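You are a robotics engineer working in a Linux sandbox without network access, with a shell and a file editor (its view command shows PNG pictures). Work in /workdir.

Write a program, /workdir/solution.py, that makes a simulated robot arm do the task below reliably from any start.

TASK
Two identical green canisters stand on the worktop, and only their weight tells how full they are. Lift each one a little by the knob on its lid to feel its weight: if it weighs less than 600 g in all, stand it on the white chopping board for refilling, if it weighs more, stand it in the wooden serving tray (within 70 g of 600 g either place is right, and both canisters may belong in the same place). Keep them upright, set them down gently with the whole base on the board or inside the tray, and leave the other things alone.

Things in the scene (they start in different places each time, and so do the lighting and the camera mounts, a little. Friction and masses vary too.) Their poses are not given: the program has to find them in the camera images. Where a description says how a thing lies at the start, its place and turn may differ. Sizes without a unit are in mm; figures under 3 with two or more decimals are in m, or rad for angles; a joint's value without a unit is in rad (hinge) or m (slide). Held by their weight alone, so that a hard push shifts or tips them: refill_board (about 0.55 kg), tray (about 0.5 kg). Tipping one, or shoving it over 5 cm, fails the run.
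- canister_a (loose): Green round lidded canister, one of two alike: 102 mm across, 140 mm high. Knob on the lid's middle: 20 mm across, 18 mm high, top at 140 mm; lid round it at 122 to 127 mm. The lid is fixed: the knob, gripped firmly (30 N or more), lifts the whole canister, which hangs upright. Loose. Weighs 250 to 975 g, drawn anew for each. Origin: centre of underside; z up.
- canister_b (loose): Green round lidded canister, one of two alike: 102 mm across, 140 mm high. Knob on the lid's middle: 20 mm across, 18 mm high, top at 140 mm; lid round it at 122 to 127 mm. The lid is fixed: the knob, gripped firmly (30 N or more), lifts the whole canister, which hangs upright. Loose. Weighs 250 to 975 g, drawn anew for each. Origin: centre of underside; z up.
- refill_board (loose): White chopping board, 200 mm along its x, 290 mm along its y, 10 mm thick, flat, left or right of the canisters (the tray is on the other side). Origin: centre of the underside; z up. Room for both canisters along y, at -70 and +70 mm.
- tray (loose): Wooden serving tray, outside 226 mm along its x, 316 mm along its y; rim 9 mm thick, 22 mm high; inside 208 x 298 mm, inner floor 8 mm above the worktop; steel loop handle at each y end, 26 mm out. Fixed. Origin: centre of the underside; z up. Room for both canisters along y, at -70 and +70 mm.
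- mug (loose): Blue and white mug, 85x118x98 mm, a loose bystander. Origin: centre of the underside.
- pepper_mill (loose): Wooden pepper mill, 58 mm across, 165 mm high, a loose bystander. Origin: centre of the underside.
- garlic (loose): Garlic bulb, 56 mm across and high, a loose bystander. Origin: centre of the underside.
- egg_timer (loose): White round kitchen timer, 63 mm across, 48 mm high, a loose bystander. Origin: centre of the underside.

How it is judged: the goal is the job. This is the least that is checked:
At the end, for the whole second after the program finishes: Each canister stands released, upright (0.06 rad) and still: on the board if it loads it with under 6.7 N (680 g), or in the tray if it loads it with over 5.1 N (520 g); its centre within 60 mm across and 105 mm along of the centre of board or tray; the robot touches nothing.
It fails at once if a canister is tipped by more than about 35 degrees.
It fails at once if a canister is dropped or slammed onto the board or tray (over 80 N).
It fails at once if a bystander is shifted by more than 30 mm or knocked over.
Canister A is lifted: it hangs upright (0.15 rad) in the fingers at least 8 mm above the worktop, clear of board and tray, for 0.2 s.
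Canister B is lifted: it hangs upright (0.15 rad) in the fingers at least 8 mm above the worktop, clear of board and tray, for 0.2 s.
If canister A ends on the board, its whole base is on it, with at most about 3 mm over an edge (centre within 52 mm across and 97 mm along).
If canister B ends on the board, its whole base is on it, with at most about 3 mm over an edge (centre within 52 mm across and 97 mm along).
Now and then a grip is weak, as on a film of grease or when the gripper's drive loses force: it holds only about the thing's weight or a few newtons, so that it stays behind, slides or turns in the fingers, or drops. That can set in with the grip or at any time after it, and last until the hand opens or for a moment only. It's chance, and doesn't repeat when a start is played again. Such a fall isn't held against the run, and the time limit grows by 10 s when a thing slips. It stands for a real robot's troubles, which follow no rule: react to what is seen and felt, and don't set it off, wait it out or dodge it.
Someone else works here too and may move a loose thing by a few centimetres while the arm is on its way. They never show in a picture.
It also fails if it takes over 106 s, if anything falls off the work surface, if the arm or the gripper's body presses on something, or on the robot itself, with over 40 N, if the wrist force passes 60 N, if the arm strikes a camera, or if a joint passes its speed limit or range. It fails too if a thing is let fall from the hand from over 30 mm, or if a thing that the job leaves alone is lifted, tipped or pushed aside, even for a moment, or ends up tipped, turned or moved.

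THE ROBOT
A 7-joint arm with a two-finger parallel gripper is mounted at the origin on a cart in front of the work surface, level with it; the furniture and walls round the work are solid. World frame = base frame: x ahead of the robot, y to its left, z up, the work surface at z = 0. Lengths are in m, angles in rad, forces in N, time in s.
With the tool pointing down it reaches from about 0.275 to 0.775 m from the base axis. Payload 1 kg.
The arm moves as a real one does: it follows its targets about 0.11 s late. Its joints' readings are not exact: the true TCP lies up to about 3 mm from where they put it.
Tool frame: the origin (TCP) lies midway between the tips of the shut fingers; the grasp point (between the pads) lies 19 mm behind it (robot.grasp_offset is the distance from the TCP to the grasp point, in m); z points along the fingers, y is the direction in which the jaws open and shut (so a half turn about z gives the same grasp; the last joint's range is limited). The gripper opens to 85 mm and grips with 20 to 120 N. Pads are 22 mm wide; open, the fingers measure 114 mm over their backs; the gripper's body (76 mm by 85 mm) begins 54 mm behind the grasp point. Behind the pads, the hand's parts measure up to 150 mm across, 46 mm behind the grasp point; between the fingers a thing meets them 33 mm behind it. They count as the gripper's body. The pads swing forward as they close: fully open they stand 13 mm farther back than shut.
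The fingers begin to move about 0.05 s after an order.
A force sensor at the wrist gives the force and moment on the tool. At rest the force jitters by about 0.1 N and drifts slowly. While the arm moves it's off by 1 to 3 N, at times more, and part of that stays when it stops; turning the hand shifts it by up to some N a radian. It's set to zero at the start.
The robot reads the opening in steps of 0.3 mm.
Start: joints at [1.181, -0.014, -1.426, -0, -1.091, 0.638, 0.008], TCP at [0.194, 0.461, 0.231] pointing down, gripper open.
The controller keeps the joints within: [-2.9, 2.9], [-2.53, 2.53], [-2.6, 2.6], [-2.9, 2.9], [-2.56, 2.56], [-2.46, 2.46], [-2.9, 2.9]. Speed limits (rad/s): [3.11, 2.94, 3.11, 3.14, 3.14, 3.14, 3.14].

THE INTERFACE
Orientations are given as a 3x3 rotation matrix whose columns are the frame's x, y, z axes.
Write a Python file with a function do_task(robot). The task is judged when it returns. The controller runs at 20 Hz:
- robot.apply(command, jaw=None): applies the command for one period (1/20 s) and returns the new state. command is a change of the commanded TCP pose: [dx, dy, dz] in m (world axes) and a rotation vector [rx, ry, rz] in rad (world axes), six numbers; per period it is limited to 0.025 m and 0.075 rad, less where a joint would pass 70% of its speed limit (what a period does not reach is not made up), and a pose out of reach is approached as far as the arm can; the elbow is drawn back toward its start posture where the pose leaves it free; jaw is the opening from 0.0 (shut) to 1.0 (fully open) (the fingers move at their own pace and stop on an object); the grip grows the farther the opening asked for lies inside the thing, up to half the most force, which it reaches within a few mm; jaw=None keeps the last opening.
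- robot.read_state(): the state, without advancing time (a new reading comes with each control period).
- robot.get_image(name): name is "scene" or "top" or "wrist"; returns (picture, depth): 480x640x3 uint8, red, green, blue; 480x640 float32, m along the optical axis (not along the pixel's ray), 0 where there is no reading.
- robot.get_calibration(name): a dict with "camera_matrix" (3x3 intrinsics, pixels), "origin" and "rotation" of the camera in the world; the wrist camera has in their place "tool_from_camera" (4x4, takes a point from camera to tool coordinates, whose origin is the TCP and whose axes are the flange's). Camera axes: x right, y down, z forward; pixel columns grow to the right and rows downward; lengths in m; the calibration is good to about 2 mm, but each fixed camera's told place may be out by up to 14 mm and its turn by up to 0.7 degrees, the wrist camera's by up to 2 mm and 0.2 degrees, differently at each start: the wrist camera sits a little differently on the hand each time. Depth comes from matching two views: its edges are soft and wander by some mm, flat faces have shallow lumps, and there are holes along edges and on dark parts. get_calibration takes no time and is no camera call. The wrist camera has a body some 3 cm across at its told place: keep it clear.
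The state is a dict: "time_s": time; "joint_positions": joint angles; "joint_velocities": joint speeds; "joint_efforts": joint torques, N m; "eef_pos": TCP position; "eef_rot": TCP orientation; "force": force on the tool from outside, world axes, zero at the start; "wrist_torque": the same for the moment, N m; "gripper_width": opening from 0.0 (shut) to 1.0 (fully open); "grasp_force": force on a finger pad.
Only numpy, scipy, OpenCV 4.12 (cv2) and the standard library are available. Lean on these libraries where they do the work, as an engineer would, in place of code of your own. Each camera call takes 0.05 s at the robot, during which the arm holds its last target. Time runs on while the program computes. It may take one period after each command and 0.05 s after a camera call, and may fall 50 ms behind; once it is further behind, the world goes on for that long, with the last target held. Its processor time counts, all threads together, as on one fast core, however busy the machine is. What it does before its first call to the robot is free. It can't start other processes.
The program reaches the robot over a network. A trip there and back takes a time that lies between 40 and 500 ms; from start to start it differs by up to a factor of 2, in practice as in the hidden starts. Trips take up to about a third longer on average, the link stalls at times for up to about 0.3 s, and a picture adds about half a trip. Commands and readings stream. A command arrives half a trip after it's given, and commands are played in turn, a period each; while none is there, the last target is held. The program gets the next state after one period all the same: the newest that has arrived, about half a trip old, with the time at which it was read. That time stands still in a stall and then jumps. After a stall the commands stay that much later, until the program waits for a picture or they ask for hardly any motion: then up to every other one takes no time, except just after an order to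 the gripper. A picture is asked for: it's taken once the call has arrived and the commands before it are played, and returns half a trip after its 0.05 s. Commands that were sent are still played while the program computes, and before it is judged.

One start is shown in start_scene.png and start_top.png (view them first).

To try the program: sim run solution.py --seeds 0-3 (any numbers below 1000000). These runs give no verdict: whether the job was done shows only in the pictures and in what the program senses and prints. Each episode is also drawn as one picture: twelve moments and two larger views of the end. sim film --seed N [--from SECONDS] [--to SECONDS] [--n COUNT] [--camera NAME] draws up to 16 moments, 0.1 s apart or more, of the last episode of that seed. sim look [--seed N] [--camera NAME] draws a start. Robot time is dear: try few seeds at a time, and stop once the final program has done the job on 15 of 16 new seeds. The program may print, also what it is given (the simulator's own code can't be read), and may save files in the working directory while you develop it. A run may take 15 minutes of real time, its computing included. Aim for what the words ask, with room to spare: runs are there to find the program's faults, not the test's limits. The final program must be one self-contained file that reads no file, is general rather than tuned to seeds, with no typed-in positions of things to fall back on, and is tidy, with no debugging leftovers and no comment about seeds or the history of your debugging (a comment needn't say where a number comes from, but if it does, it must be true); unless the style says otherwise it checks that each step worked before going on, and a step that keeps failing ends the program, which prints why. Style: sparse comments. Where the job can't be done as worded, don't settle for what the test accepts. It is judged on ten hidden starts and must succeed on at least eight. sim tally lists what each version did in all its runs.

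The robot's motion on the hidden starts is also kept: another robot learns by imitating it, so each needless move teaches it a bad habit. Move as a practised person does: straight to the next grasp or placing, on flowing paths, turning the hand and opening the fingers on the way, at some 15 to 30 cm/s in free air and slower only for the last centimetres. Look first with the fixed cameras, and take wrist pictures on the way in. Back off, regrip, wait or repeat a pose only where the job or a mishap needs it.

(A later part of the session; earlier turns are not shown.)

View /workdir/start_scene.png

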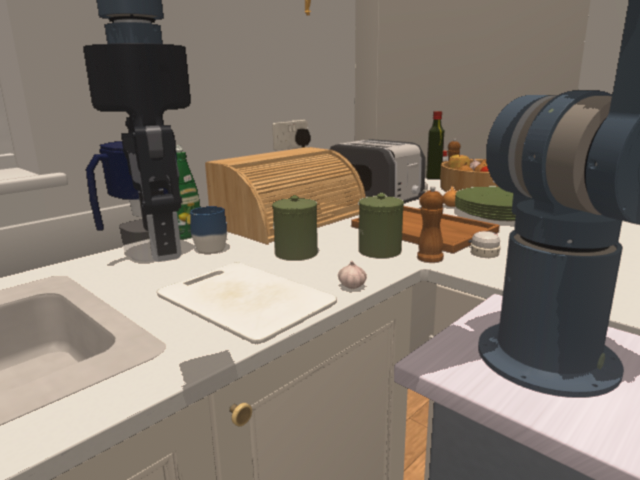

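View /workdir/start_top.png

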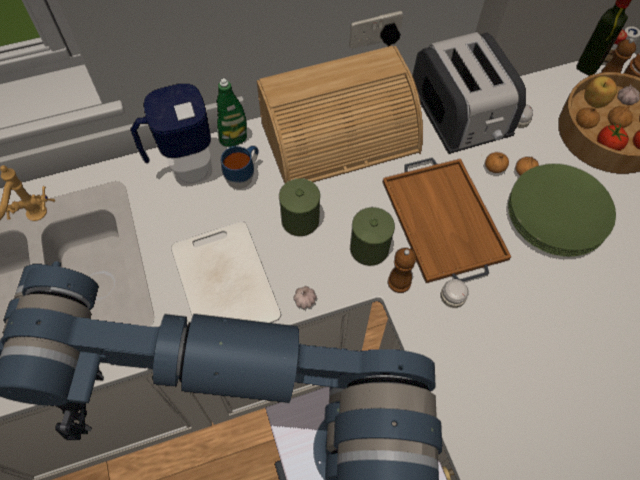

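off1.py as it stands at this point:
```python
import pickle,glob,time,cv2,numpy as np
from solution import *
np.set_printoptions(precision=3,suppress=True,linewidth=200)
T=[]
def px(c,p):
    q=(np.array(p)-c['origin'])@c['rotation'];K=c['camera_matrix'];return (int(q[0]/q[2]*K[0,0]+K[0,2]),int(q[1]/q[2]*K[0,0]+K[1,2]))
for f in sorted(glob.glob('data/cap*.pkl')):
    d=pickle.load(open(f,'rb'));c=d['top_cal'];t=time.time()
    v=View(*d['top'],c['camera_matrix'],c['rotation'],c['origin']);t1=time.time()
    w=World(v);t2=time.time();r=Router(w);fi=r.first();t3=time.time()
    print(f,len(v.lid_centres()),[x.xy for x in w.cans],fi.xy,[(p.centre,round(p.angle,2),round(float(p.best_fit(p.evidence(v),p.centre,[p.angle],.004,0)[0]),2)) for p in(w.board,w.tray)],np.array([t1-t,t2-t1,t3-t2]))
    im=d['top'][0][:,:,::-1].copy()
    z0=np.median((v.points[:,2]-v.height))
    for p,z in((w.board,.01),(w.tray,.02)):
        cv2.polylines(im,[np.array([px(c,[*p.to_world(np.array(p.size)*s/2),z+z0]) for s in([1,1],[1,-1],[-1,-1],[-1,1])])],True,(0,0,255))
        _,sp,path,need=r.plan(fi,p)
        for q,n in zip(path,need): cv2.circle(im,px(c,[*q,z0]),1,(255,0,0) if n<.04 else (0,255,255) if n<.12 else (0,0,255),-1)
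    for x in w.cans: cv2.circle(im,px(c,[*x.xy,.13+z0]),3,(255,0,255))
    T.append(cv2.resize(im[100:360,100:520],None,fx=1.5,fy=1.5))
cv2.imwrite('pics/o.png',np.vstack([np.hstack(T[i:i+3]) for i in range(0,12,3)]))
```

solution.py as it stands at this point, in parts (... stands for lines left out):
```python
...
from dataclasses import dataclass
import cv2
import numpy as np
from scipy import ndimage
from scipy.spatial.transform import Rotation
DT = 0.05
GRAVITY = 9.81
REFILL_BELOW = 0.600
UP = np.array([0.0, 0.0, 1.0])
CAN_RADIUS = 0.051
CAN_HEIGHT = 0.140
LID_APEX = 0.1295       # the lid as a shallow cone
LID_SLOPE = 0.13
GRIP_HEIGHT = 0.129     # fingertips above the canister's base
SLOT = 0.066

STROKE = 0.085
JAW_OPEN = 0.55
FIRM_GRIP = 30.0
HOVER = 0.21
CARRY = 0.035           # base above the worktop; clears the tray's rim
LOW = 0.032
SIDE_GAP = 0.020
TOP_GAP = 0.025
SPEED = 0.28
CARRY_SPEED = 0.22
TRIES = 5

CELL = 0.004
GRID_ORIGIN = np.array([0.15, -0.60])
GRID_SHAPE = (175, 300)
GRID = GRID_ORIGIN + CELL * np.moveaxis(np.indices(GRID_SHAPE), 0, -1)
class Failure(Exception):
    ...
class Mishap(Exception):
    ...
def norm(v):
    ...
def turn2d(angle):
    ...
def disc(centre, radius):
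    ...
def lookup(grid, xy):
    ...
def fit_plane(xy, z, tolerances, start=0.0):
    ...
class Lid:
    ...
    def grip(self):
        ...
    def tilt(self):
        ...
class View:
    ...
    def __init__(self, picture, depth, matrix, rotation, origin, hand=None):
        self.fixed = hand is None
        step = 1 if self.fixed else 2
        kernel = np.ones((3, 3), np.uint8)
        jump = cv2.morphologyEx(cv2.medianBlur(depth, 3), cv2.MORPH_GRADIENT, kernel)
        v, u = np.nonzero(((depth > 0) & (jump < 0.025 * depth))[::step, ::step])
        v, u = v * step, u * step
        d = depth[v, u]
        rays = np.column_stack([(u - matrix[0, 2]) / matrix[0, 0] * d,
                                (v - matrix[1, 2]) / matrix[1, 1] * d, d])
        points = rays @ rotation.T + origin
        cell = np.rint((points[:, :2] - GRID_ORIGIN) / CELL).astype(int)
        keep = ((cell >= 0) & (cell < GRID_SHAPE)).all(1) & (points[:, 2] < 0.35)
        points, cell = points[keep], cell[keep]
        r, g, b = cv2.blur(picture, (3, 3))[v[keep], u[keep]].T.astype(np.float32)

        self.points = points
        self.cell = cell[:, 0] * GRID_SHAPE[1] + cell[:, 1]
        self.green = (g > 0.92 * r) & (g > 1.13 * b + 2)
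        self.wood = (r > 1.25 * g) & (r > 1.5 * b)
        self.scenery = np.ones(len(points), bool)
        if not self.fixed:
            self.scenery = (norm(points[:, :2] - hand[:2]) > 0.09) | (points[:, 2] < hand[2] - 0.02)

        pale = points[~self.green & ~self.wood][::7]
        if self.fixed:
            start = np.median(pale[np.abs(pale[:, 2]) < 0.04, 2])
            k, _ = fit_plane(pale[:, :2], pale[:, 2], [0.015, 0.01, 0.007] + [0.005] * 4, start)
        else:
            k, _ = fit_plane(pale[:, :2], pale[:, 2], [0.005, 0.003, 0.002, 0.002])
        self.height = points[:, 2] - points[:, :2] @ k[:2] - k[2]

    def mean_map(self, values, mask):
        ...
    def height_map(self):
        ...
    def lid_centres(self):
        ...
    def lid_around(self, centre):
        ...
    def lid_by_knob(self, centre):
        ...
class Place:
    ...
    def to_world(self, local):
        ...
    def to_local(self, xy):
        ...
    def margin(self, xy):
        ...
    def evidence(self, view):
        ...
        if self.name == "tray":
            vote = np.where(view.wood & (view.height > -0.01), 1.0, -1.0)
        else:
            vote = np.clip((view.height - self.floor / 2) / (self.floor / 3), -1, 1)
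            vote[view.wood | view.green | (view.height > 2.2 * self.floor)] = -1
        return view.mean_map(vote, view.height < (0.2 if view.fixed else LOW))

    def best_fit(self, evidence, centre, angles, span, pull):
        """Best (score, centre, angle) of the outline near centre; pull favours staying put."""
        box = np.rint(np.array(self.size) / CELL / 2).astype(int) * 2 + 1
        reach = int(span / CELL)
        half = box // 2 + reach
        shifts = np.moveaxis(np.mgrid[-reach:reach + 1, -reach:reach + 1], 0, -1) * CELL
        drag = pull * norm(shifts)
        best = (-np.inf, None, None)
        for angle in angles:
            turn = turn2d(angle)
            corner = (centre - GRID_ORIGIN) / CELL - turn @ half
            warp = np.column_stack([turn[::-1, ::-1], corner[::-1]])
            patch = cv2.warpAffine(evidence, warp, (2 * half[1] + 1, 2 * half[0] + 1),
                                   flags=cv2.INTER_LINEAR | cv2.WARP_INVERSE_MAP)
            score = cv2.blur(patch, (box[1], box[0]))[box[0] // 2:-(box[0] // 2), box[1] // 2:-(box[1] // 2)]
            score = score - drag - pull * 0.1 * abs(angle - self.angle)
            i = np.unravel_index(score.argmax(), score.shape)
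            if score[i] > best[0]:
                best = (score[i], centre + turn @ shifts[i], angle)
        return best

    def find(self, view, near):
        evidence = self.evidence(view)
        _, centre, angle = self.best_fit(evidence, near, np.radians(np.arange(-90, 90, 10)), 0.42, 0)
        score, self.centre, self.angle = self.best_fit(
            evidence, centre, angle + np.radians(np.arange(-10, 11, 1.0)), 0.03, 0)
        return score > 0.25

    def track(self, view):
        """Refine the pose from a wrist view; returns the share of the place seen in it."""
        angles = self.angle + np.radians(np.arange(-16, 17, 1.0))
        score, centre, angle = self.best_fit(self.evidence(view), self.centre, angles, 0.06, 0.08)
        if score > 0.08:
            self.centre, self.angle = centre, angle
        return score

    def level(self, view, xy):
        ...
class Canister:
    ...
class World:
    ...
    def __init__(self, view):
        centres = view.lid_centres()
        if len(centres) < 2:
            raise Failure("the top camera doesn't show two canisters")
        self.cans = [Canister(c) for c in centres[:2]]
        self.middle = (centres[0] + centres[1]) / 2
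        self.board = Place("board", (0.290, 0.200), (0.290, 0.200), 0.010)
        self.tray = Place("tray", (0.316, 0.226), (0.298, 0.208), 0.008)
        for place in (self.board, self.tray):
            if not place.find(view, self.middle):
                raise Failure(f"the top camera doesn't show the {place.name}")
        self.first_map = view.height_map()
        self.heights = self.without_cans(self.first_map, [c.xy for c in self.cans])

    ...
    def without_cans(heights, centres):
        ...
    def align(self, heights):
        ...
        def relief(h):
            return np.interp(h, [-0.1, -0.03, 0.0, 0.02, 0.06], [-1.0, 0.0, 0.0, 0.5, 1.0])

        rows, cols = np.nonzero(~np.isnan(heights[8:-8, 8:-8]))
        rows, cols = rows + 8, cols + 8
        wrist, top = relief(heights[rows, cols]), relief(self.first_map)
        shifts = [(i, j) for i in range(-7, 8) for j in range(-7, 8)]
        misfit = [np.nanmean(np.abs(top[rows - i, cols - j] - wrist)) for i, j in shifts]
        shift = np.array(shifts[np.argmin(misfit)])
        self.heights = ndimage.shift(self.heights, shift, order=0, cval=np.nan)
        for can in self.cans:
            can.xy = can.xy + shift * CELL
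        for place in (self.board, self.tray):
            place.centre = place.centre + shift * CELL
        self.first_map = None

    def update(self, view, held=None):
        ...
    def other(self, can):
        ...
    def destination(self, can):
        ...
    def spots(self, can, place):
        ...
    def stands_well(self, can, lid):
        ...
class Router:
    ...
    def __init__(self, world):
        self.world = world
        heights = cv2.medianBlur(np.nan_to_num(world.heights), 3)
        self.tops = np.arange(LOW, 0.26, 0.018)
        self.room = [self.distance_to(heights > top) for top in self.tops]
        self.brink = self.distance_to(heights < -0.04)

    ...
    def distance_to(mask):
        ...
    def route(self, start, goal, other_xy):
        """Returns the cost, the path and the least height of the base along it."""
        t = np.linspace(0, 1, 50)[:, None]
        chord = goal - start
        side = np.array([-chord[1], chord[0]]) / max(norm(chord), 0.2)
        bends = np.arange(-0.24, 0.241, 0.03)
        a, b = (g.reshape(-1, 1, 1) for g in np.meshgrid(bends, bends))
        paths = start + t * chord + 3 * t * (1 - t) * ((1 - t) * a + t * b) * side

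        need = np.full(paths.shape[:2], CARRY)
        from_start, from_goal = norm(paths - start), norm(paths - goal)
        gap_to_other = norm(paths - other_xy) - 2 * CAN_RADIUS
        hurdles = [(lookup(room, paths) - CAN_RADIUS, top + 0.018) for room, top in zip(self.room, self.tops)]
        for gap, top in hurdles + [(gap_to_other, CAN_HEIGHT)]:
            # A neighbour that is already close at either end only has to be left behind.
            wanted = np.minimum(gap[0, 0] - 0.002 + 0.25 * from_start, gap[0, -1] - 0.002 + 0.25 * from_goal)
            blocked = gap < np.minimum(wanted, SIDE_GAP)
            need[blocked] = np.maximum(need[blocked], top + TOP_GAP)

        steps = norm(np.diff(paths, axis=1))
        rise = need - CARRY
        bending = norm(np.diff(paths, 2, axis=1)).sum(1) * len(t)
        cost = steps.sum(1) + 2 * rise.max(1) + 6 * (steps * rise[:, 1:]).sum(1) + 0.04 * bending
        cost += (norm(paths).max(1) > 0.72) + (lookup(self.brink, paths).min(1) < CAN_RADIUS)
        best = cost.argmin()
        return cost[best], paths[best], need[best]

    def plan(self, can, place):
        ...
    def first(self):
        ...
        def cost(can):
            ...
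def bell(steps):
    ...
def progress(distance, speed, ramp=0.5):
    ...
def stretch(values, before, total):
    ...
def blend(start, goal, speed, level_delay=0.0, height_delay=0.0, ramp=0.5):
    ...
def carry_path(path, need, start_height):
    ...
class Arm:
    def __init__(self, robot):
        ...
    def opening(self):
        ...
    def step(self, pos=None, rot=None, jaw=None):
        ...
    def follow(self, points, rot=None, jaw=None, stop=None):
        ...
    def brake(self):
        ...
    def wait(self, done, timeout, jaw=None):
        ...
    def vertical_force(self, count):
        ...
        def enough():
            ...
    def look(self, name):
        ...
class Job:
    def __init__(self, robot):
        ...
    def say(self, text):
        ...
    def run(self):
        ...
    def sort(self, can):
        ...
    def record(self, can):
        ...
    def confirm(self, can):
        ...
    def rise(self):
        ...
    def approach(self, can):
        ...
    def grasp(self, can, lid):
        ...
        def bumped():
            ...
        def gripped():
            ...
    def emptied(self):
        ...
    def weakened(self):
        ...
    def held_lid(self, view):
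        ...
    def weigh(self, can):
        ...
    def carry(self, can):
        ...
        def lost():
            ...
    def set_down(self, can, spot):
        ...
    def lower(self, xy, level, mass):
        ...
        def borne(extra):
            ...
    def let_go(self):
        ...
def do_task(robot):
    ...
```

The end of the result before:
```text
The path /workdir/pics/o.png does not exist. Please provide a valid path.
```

```bash
cd /workdir; cat > off0.py <<'E'
import pickle,glob,time,cv2,numpy as np
from solution import *
T=[]
for f in sorted(glob.glob('data/cap*.pkl')):
    d=pickle.load(open(f,'rb'));c=d['top_cal']
    v=View(*d['top'],c['camera_matrix'],c['rotation'],c['origin'])
    b=Place("board", (0.290, 0.200), (0.290, 0.200), 0.010)
    h=v.mean_map(v.height,v.height<.3);e=b.evidence(v)
    b.find(v,np.array([.5,0]));print(b.centre,b.angle,b.best_fit(e,b.centre,[b.angle],.004,0)[0])
    T.append(cv2.resize(np.hstack([cv2.applyColorMap(np.clip((h+.01)/.03*255,0,255).astype('u1'),cv2.COLORMAP_TURBO)[::-1,::-1],cv2.cvtColor(((e+1)*127).astype('u1'),8)[::-1,::-1]]),None,fx=1.5,fy=1.5))
cv2.imwrite('pics/o.png',np.vstack([np.hstack(T[i:i+2]) for i in range(0,12,2)]))
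E
python3 off0.py
```

View /workdir/pics/o.png

```text
[ 0.49160719 -0.36703346] 0.15707963267948966 0.20431369543075562
[0.492 0.188] 0.0 0.35304343700408936
[ 0.504 -0.368] 0.017453292519943295 0.10975643992424011
[ 0.48789628 -0.39205803] 0.08726646259971647 0.19214513897895813
[ 0.544 -0.388] 0.03490658503988659 0.06963129341602325
[ 0.49676376 -0.3542563 ] 0.296705972839036 0.09181305766105652
[ 0.468 -0.368] -0.08726646259971647 0.2388199120759964
[ 0.49199026 -0.33627903] -0.06981317007977318 0.16570354998111725
[ 0.49999756 -0.3918604 ] 0.03490658503988659 0.21285580098628998
[ 0.49171123 -0.36826928] -0.06981317007977318 0.16776518523693085
[ 0.48697336 -0.36378882] 0.17453292519943295 0.09044443815946579
[ 0.49392891 -0.33413043] 0.10471975511965977 0.17685265839099884
```

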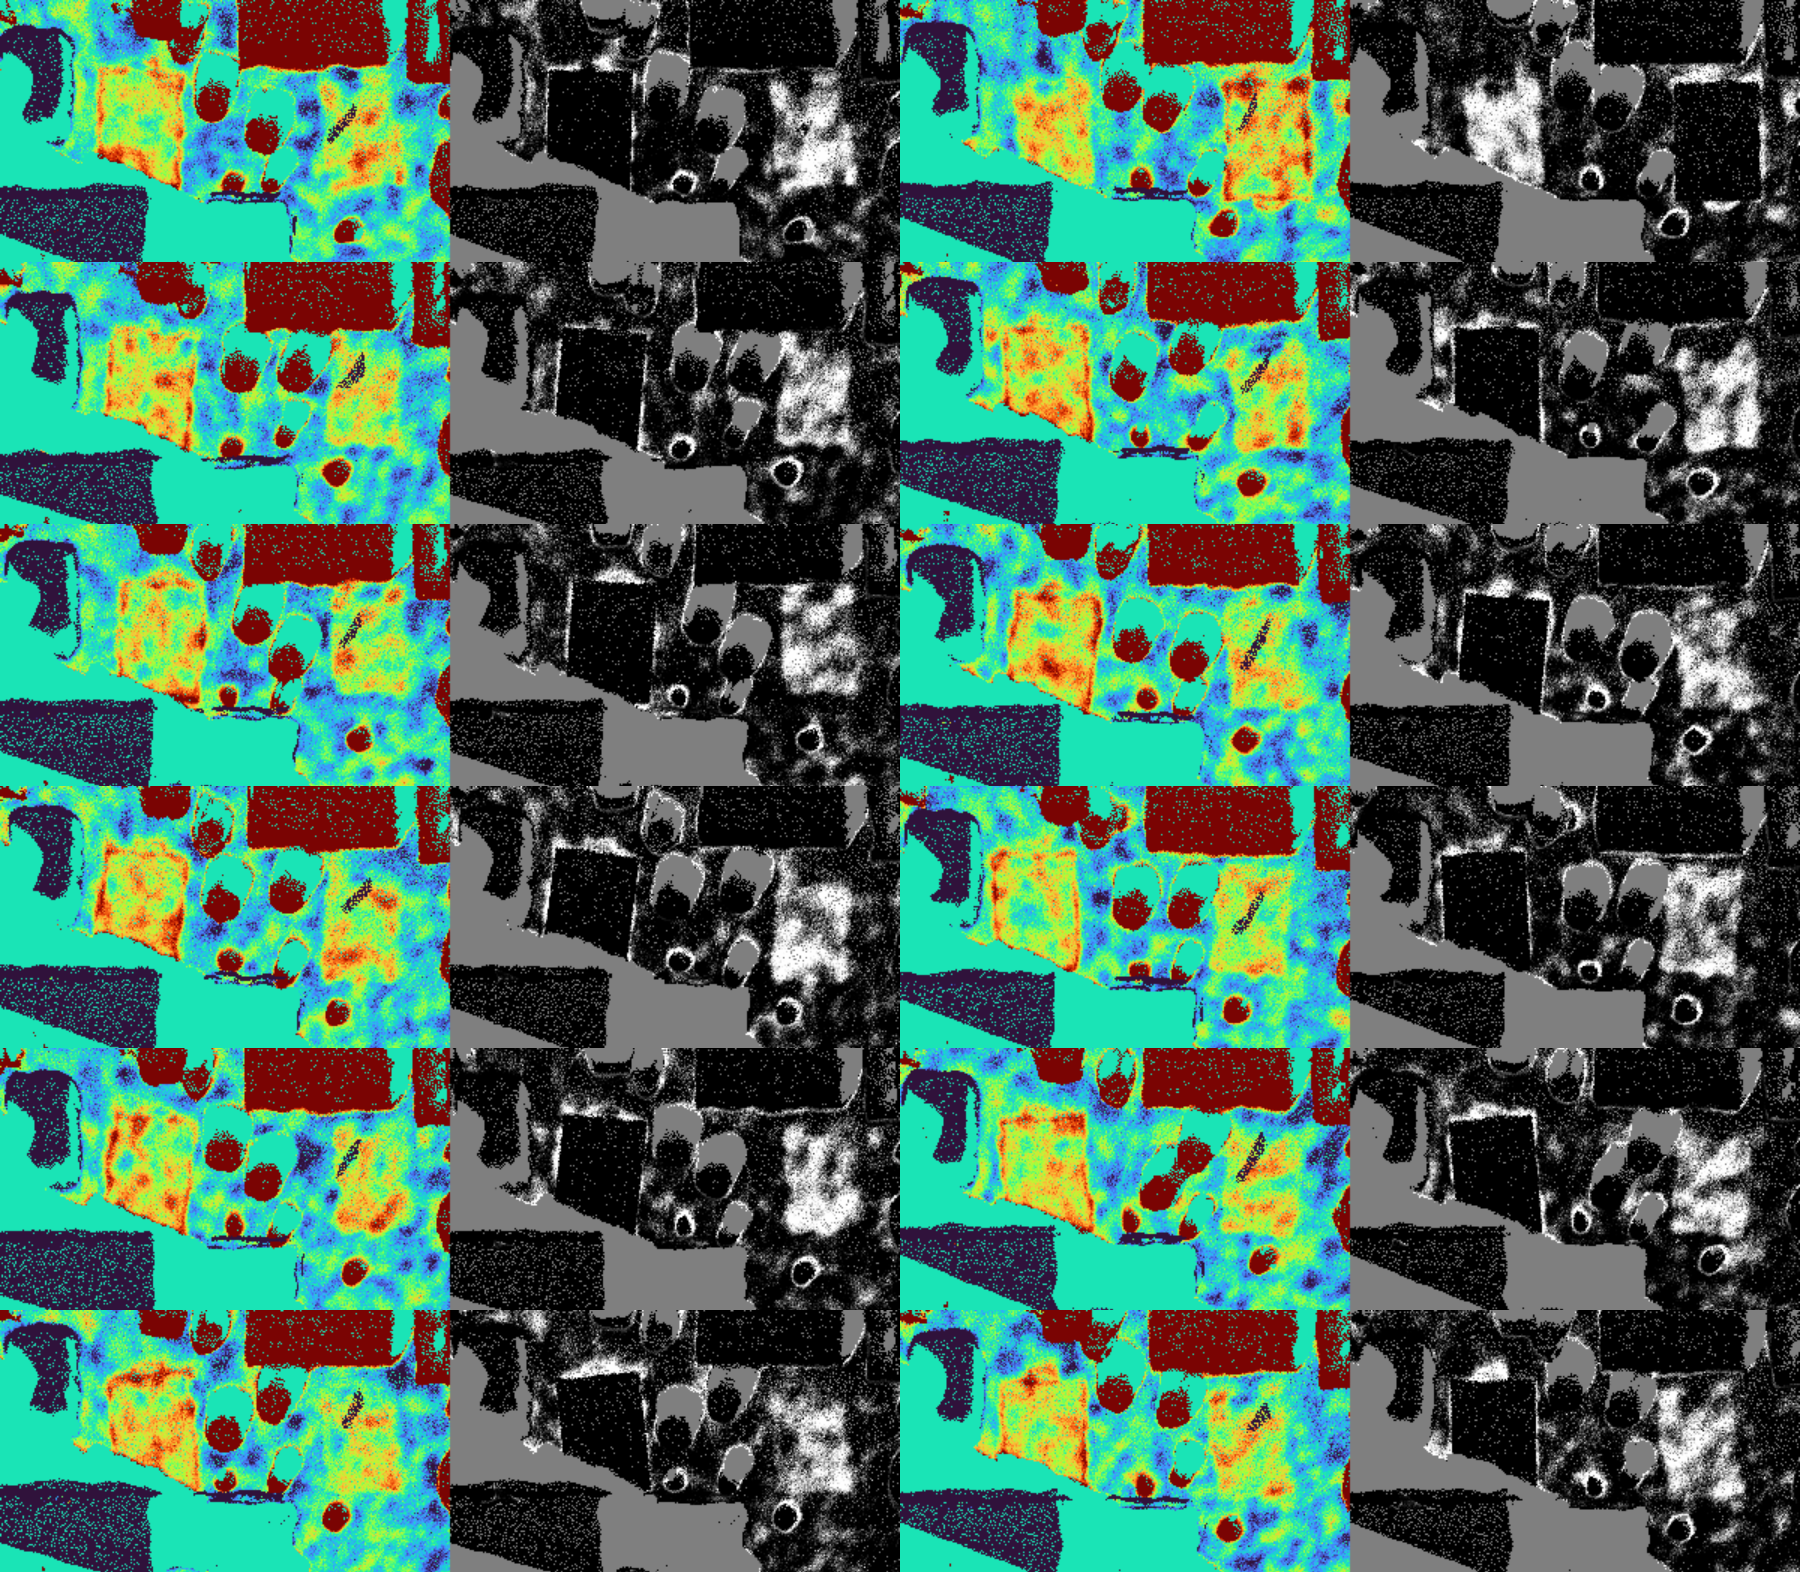

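```bash
cd /workdir; python3 - <<'E'
s=open('solution.py').read()
def rep(a,b):
    global s
    assert s.count(a)==1,a
    s=s.replace(a,b)
rep('''        jump = cv2.morphologyEx(cv2.medianBlur(depth, 3), cv2.MORPH_GRADIENT, kernel)
''','''        depth = cv2.medianBlur(depth, 5 if self.fixed else 3)
        jump = cv2.morphologyEx(depth, cv2.MORPH_GRADIENT, kernel)
''')
rep('''        cell = np.rint(''','''        # What lies far below the worktop marks the place where its ray passes the edge.
        deep = points[:, 2] < -0.05
        points[deep, :2] = origin[:2] + (points[deep, :2] - origin[:2]) * origin[2] / (origin[2] - points[deep, 2:])
        cell = np.rint(''')
rep('''        pale = points[~self.green & ~self.wood][::7]
''','''        self.fit_worktop(())

    def fit_worktop(self, places):
        points = self.points
        pale = points[~self.green & ~self.wood][::7]
        for place in places:
            pale = pale[(np.abs(place.to_local(pale[:, :2])) > np.array(place.size) / 2 + 0.015).any(1)]
''')
rep('''        return score > 0.25
''','''        return score
''')
rep('''        for place in (self.board, self.tray):
            if not place.find(view, self.middle):
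''','''        for place in (self.board, self.tray):
            place.find(view, self.middle)
        view.fit_worktop((self.board, self.tray))
        for place in (self.board, self.tray):
            if place.find(view, self.middle) < 0.15:
''')
rep("> 0.72)","> 0.76)")
open('solution.py','w').write(s)
E
python3 off1.py
```

View /workdir/pics/o.png

```text
data/cap0_200520.pkl 2 [array([ 0.486, -0.104]), array([0.574, 0.028])] [ 0.486 -0.104] [(array([ 0.495, -0.369]), np.float64(0.16), 0.52), (array([0.498, 0.226]), np.float64(-0.02), 0.81)] [0.036 0.041 0.06 ]
data/cap10_206539.pkl 2 [array([0.602, 0.008]), array([ 0.55, -0.1 ])] [ 0.55 -0.1 ] [(array([0.468, 0.186]), np.float64(0.05), 0.59), (array([ 0.472, -0.382]), np.float64(0.02), 0.94)] [0.028 0.041 0.061]
data/cap11_223202.pkl 2 [array([ 0.554, -0.04 ]), array([ 0.55 , -0.192])] [ 0.55  -0.192] [(array([ 0.504, -0.372]), np.float64(0.0), 0.42), (array([0.508, 0.2  ]), np.float64(-0.09), 0.8)] [0.025 0.042 0.06 ]
data/cap1_190402.pkl 2 [array([ 0.598, -0.168]), array([ 0.53 , -0.012])] [ 0.53  -0.012] [(array([ 0.487, -0.392]), np.float64(0.1), 0.44), (array([0.512, 0.206]), np.float64(0.02), 0.76)] [0.022 0.04  0.061]
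data/cap2_207235.pkl 2 [array([ 0.478, -0.164]), array([ 0.578, -0.08 ])] [ 0.578 -0.08 ] [(array([ 0.544, -0.39 ]), np.float64(0.03), 0.54), (array([0.532, 0.17 ]), np.float64(-0.07), 0.87)] [0.022 0.04  0.059]
data/cap3_192916.pkl 2 [array([ 0.486, -0.176]), array([ 0.522, -0.02 ])] [ 0.522 -0.02 ] [(array([ 0.499, -0.355]), np.float64(0.28), 0.33), (array([0.494, 0.192]), np.float64(-0.09), 0.78)] [0.025 0.04  0.059]
data/cap4_219757.pkl 2 [array([ 0.558, -0.168]), array([0.53 , 0.008])] [0.53  0.008] [(array([ 0.468, -0.368]), np.float64(-0.09), 0.54), (array([0.513, 0.226]), np.float64(-0.14), 0.73)] [0.025 0.04  0.059]
data/cap5_196690.pkl 2 [array([ 0.514, -0.02 ]), array([ 0.518, -0.164])] [ 0.518 -0.164] [(array([ 0.492, -0.34 ]), np.float64(-0.07), 0.57), (array([0.508, 0.236]), np.float64(0.05), 0.82)] [0.021 0.041 0.059]
data/cap6_215515.pkl 2 [array([0.566, 0.   ]), array([ 0.49 , -0.104])] [ 0.49  -0.104] [(array([ 0.5  , -0.392]), np.float64(0.03), 0.45), (array([0.503, 0.2  ]), np.float64(-0.1), 0.79)] [0.022 0.04  0.06 ]
data/cap7_201212.pkl 2 [array([ 0.462, -0.092]), array([ 0.562, -0.184])] [ 0.562 -0.184] [(array([ 0.492, -0.37 ]), np.float64(-0.09), 0.5), (array([0.5 , 0.21]), np.float64(0.09), 0.78)] [0.022 0.04  0.059]
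data/cap8_217091.pkl 2 [array([ 0.598, -0.132]), array([0.514, 0.   ])] [0.514 0.   ] [(array([ 0.487, -0.366]), np.float64(0.16), 0.41), (array([0.511, 0.19 ]), np.float64(0.09), 0.76)] [0.021 0.039 0.06 ]
data/cap9_221062.pkl 2 [array([ 0.582, -0.132]), array([0.622, 0.02 ])] [ 0.582 -0.132] [(array([ 0.496, -0.331]), np.float64(0.1), 0.47), (array([0.502, 0.216]), np.float64(0.0), 0.7)] [0.025 0.04  0.061]
```

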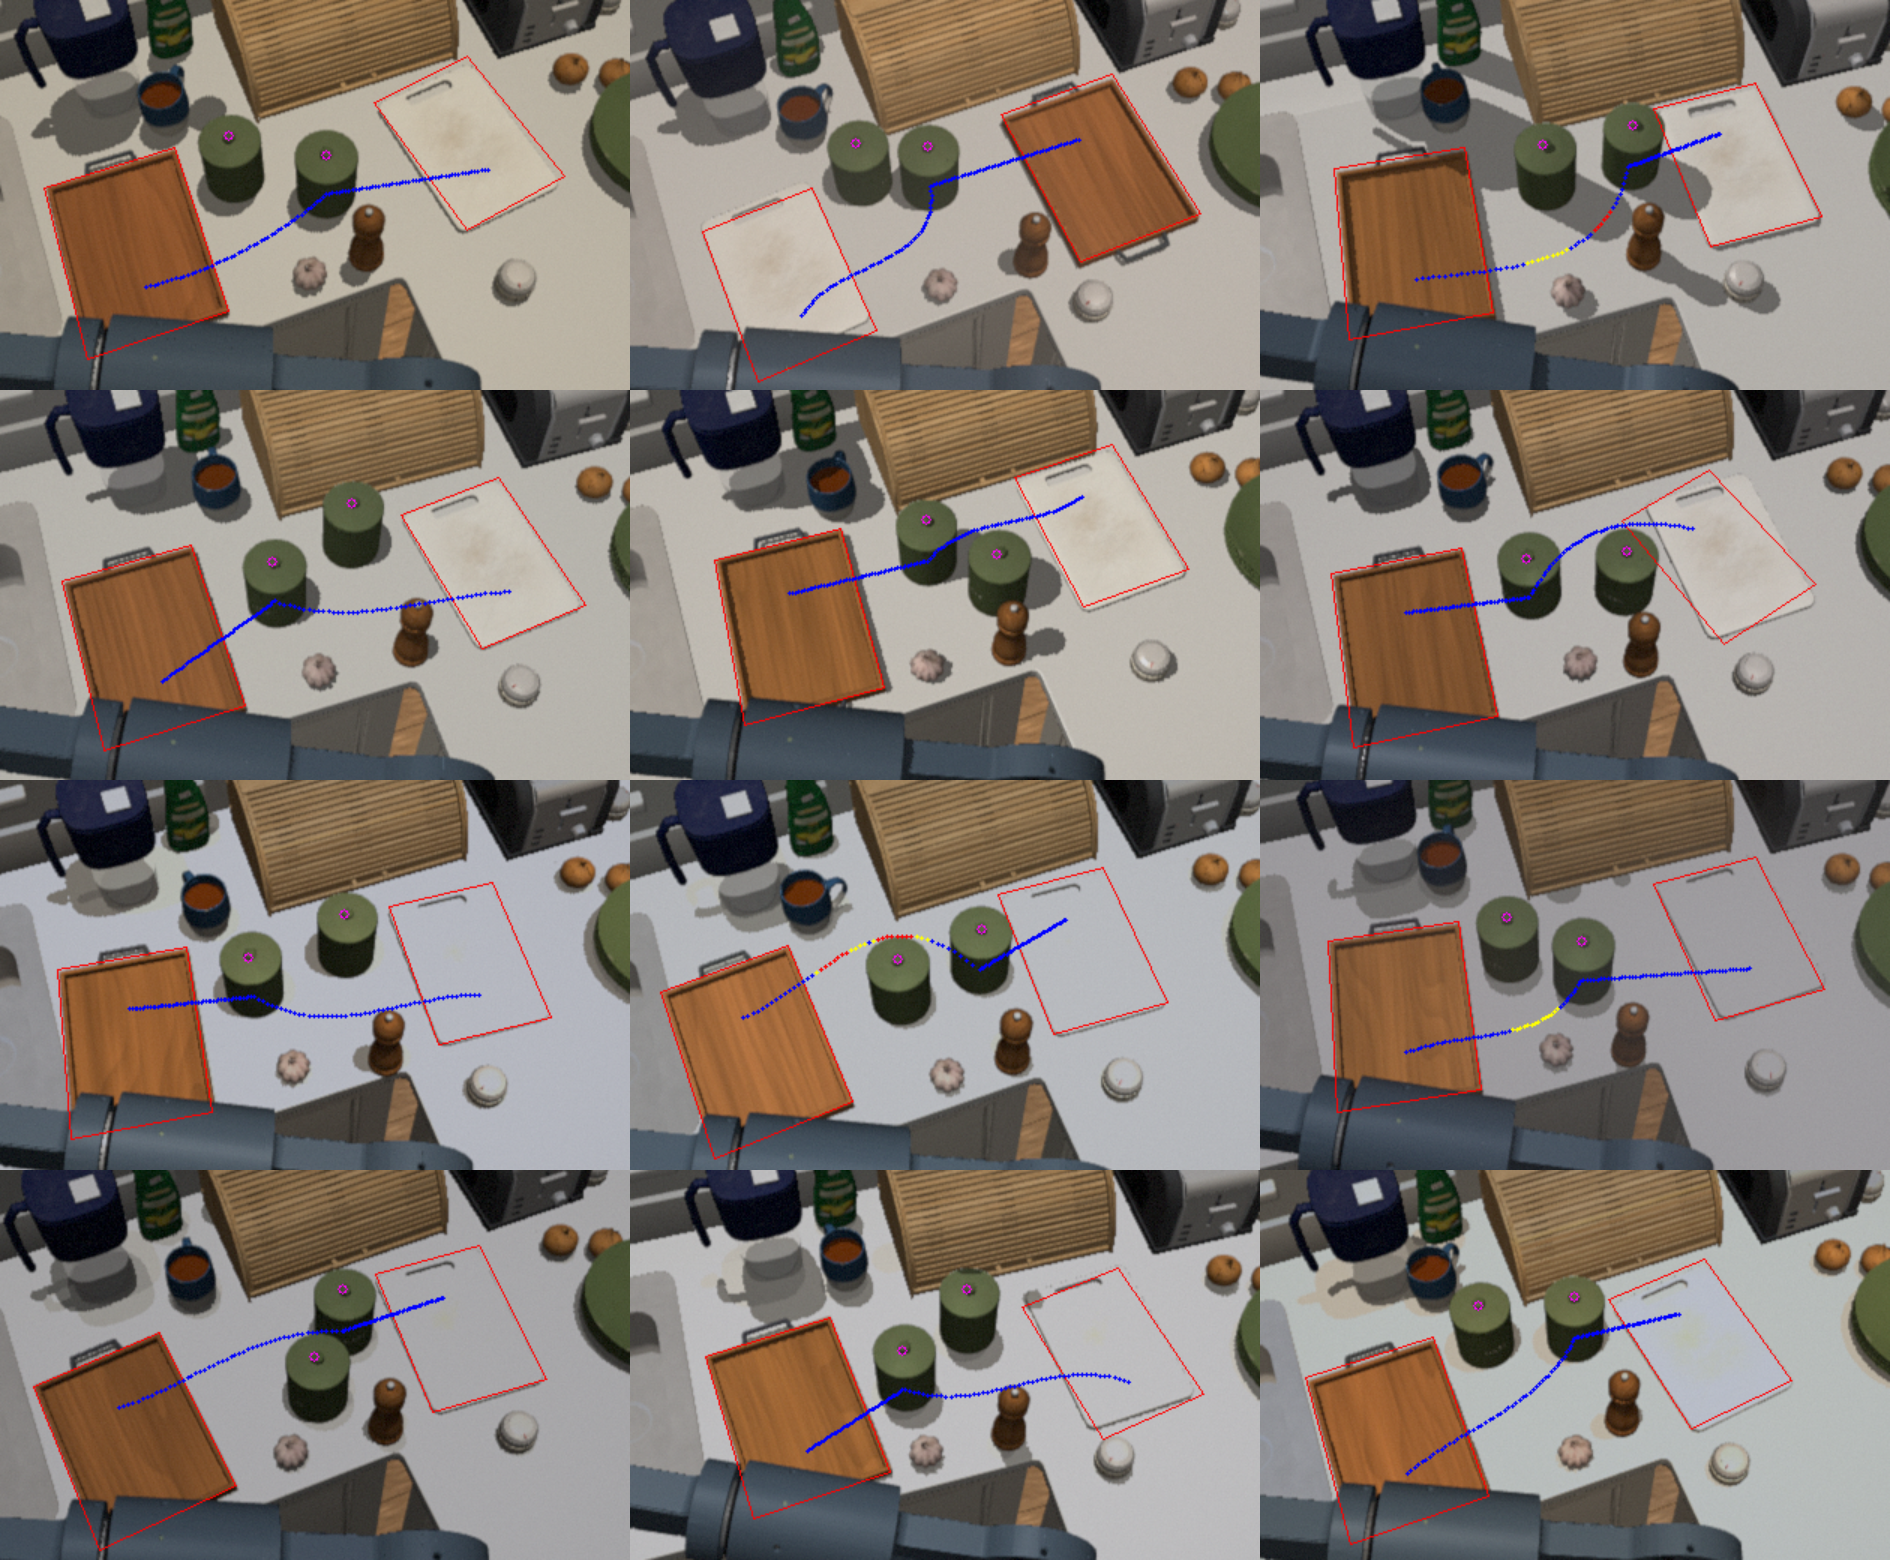

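```bash
cd /workdir; cat > ed.py <<'E'
s=open('/workdir/solution.py').read()
def rep(a,b):
    global s
    assert s.count(a)==1,(s.count(a),a)
    s=s.replace(a,b)
def save(): open('/workdir/solution.py','w').write(s)
E
python3 - <<'E'
from ed import *
rep('''        self.scenery = np.ones(len(points), bool)
        if not self.fixed:
            self.scenery = (norm(points[:, :2] - hand[:2]) > 0.09) | (points[:, 2] < hand[2] - 0.02)

''','''        if self.fixed:
            grey = cv2.GaussianBlur(picture.mean(2, dtype=np.float32), (0, 0), 0.8)
            contrast = np.hypot(cv2.Sobel(grey, -1, 1, 0), cv2.Sobel(grey, -1, 0, 1))
            self.edge = np.minimum(contrast[v[keep], u[keep]] / 40, 1)
            self.scenery = np.ones(len(points), bool)
        else:
            self.scenery = (norm(points[:, :2] - hand[:2]) > 0.09) | (points[:, 2] < hand[2] - 0.02)
''')
a=s.index('    def best_fit');b=s.index('    def track')
rep(s[a:b],'''    def best_fit(self, evidence, centre, angles, span, pull=0.0, edges=None):
        """Best (score, centre, angle) of the outline near centre; pull favours staying put."""
        box = np.rint(np.array(self.size) / CELL / 2).astype(int) * 2 + 1
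        reach = int(span / CELL)
        half = box // 2 + reach + 1
        shifts = np.moveaxis(np.mgrid[-reach:reach + 1, -reach:reach + 1], 0, -1) * CELL
        drag = pull * norm(shifts)

        def sums(grid, turn, size):
            corner = (centre - GRID_ORIGIN) / CELL - turn @ half
            patch = cv2.warpAffine(grid, np.column_stack([turn[::-1, ::-1], corner[::-1]]), 2 * half[::-1] + 1,
                                   flags=cv2.INTER_LINEAR | cv2.WARP_INVERSE_MAP)
            total = cv2.boxFilter(patch, -1, size[::-1], normalize=False)
            return total[half[0] - reach:half[0] + reach + 1, half[1] - reach:half[1] + reach + 1]

        best = (-np.inf, None, None)
        for angle in angles:
            turn = turn2d(angle)
            score = sums(evidence, turn, box) / box.prod() - drag - 0.1 * pull * abs(angle - self.angle)
            if edges is not None:
                score += (sums(edges, turn, box + 2) - sums(edges, turn, box - 2)) / (4 * box.sum())
            i = np.unravel_index(score.argmax(), score.shape)
            if score[i] > best[0]:
                best = (score[i], centre + turn @ shifts[i], angle)
        return best

    def find(self, view, near):
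        _, self.centre, self.angle = self.best_fit(self.evidence(view), near, np.radians(range(-90, 90, 10)), 0.45)

    def refine(self, view):
        edges = view.mean_map(view.edge, view.height < LOW)
        angles = self.angle + np.radians(np.arange(-24, 25, 1.5))
        score, self.centre, self.angle = self.best_fit(self.evidence(view), self.centre, angles, 0.05, edges=edges)
        return score

''')
rep("if place.find(view, self.middle) < 0.15:","if place.refine(view) < 0.3:")
a=s.index('        gap_to_other =');b=s.index('        cost += (norm(paths)')
rep(s[a:b],'''        hurdles = [(lookup(room, paths) - CAN_RADIUS, top + LAYER, SIDE_GAP) for top, room in self.layers]
        hurdles.append((norm(paths - other_xy) - 2 * CAN_RADIUS, CAN_HEIGHT, CAN_GAP))
        for gap, top, least in hurdles:
            # A neighbour that is already close at either end only has to be left behind.
            wanted = np.minimum(gap[0, 0] + 0.25 * from_start, gap[0, -1] + 0.25 * from_goal) - 0.002
            blocked = gap < np.minimum(wanted, least)
            need[blocked] = np.maximum(need[blocked], top + TOP_GAP)
        peak = need.max(1)
        nearest = np.min([np.where(top > peak[:, None] - TOP_GAP + 0.001, gap, 1.0) for gap, top, _ in hurdles], 0)

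        steps = norm(np.diff(paths, axis=1))
        crowding = (steps * np.clip(1 - nearest[:, 1:] / 0.035, 0, 1)).sum(1)
        bending = norm(np.diff(paths, 2, axis=1)).sum(1) * len(t)
        cost = steps.sum(1) + 3.5 * (peak - CARRY) + crowding + 0.04 * bending
''')
rep('''        self.tops = np.arange(LOW, 0.26, 0.018)
        self.room = [self.distance_to(heights > top) for top in self.tops]
''','''        self.layers = [(top, self.distance_to(heights > top)) for top in np.arange(LOW, 0.23, LAYER)]
''')
rep("SIDE_GAP = 0.020\n","LAYER = 0.018\nSIDE_GAP = 0.018\nCAN_GAP = 0.012\n")
rep("np.linspace(0, 1, 50)","np.linspace(0, 1, 40)")
save()
E
python3 off1.py | cut -c 1-30,150-
cat > wrap.txt <<'E'


_orig_task = do_task
def do_task(robot):
    import pickle, os, traceback
    class P:
        L=[];I=[];job=None
        grasp_offset=robot.grasp_offset
        def apply(s,c,jaw=None):
            st=robot.apply(c,jaw); s.L.append((np.array(c),jaw,st)); return st
        def read_state(s): return robot.read_state()
        def get_calibration(s,n): return robot.get_calibration(n)
        def get_image(s,n):
            r=robot.get_image(n); s.I.append((n,r,robot.get_calibration(n),robot.read_state(),len(s.L))); return r
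    p=P(); W=[]
    up=World.update
    def update(self,view,held=None):
        r=up(self,view,held)
        W.append((len(p.I)-1,[(q.centre.copy(),q.angle) for q in (self.board,self.tray)],[c.xy.copy() for c in self.cans],self.heights))
        return r
    World.update=update
    s0=robot.read_state()
    try: _orig_task(p)
    except Exception: print(traceback.format_exc())
    k=int(abs(robot.get_calibration('top')['origin'][0])*1e6)
    print('log',k)
    pickle.dump((s0,p.L,p.I,W),open('data/run_%d.pkl'%k,'wb'))
E
cat > dev.sh <<'E'
cd /workdir; cat solution.py wrap.txt > dev.py; sim run dev.py --seeds $1
E
```

View /workdir/pics/o.png

```text
data/cap0_200520.pkl 2 [array(498, 0.226]), np.float64(-0.03), 0.81)] [0.039 0.036 0.049]
data/cap10_206539.pkl 2 [array, -0.382]), np.float64(0.03), 0.93)] [0.032 0.035 0.048]
data/cap11_223202.pkl 2 [arrayy([0.508, 0.196]), np.float64(-0.08), 0.8)] [0.031 0.035 0.047]
data/cap1_190402.pkl 2 [array(0.512, 0.202]), np.float64(0.03), 0.76)] [0.03  0.036 0.048]
data/cap2_207235.pkl 2 [array([0.536, 0.162]), np.float64(-0.05), 0.87)] [0.03  0.038 0.051]
data/cap3_192916.pkl 2 [array([0.494, 0.192]), np.float64(-0.1), 0.78)] [0.029 0.038 0.051]
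data/cap4_219757.pkl 2 [array(513, 0.226]), np.float64(-0.12), 0.73)] [0.03  0.04  0.053]
data/cap5_196690.pkl 2 [array(([0.512, 0.236]), np.float64(0.05), 0.82)] [0.033 0.041 0.053]
data/cap6_215515.pkl 2 [array(03, 0.2  ]), np.float64(-0.1), 0.79)] [0.03  0.043 0.053]
data/cap7_201212.pkl 2 [array([0.504, 0.21 ]), np.float64(0.08), 0.78)] [0.03  0.04  0.053]
data/cap8_217091.pkl 2 [array(15, 0.19 ]), np.float64(0.1), 0.76)] [0.036 0.044 0.051]
data/cap9_221062.pkl 2 [array(.51 , 0.216]), np.float64(0.0), 0.69)] [0.03  0.038 0.05 ]
```

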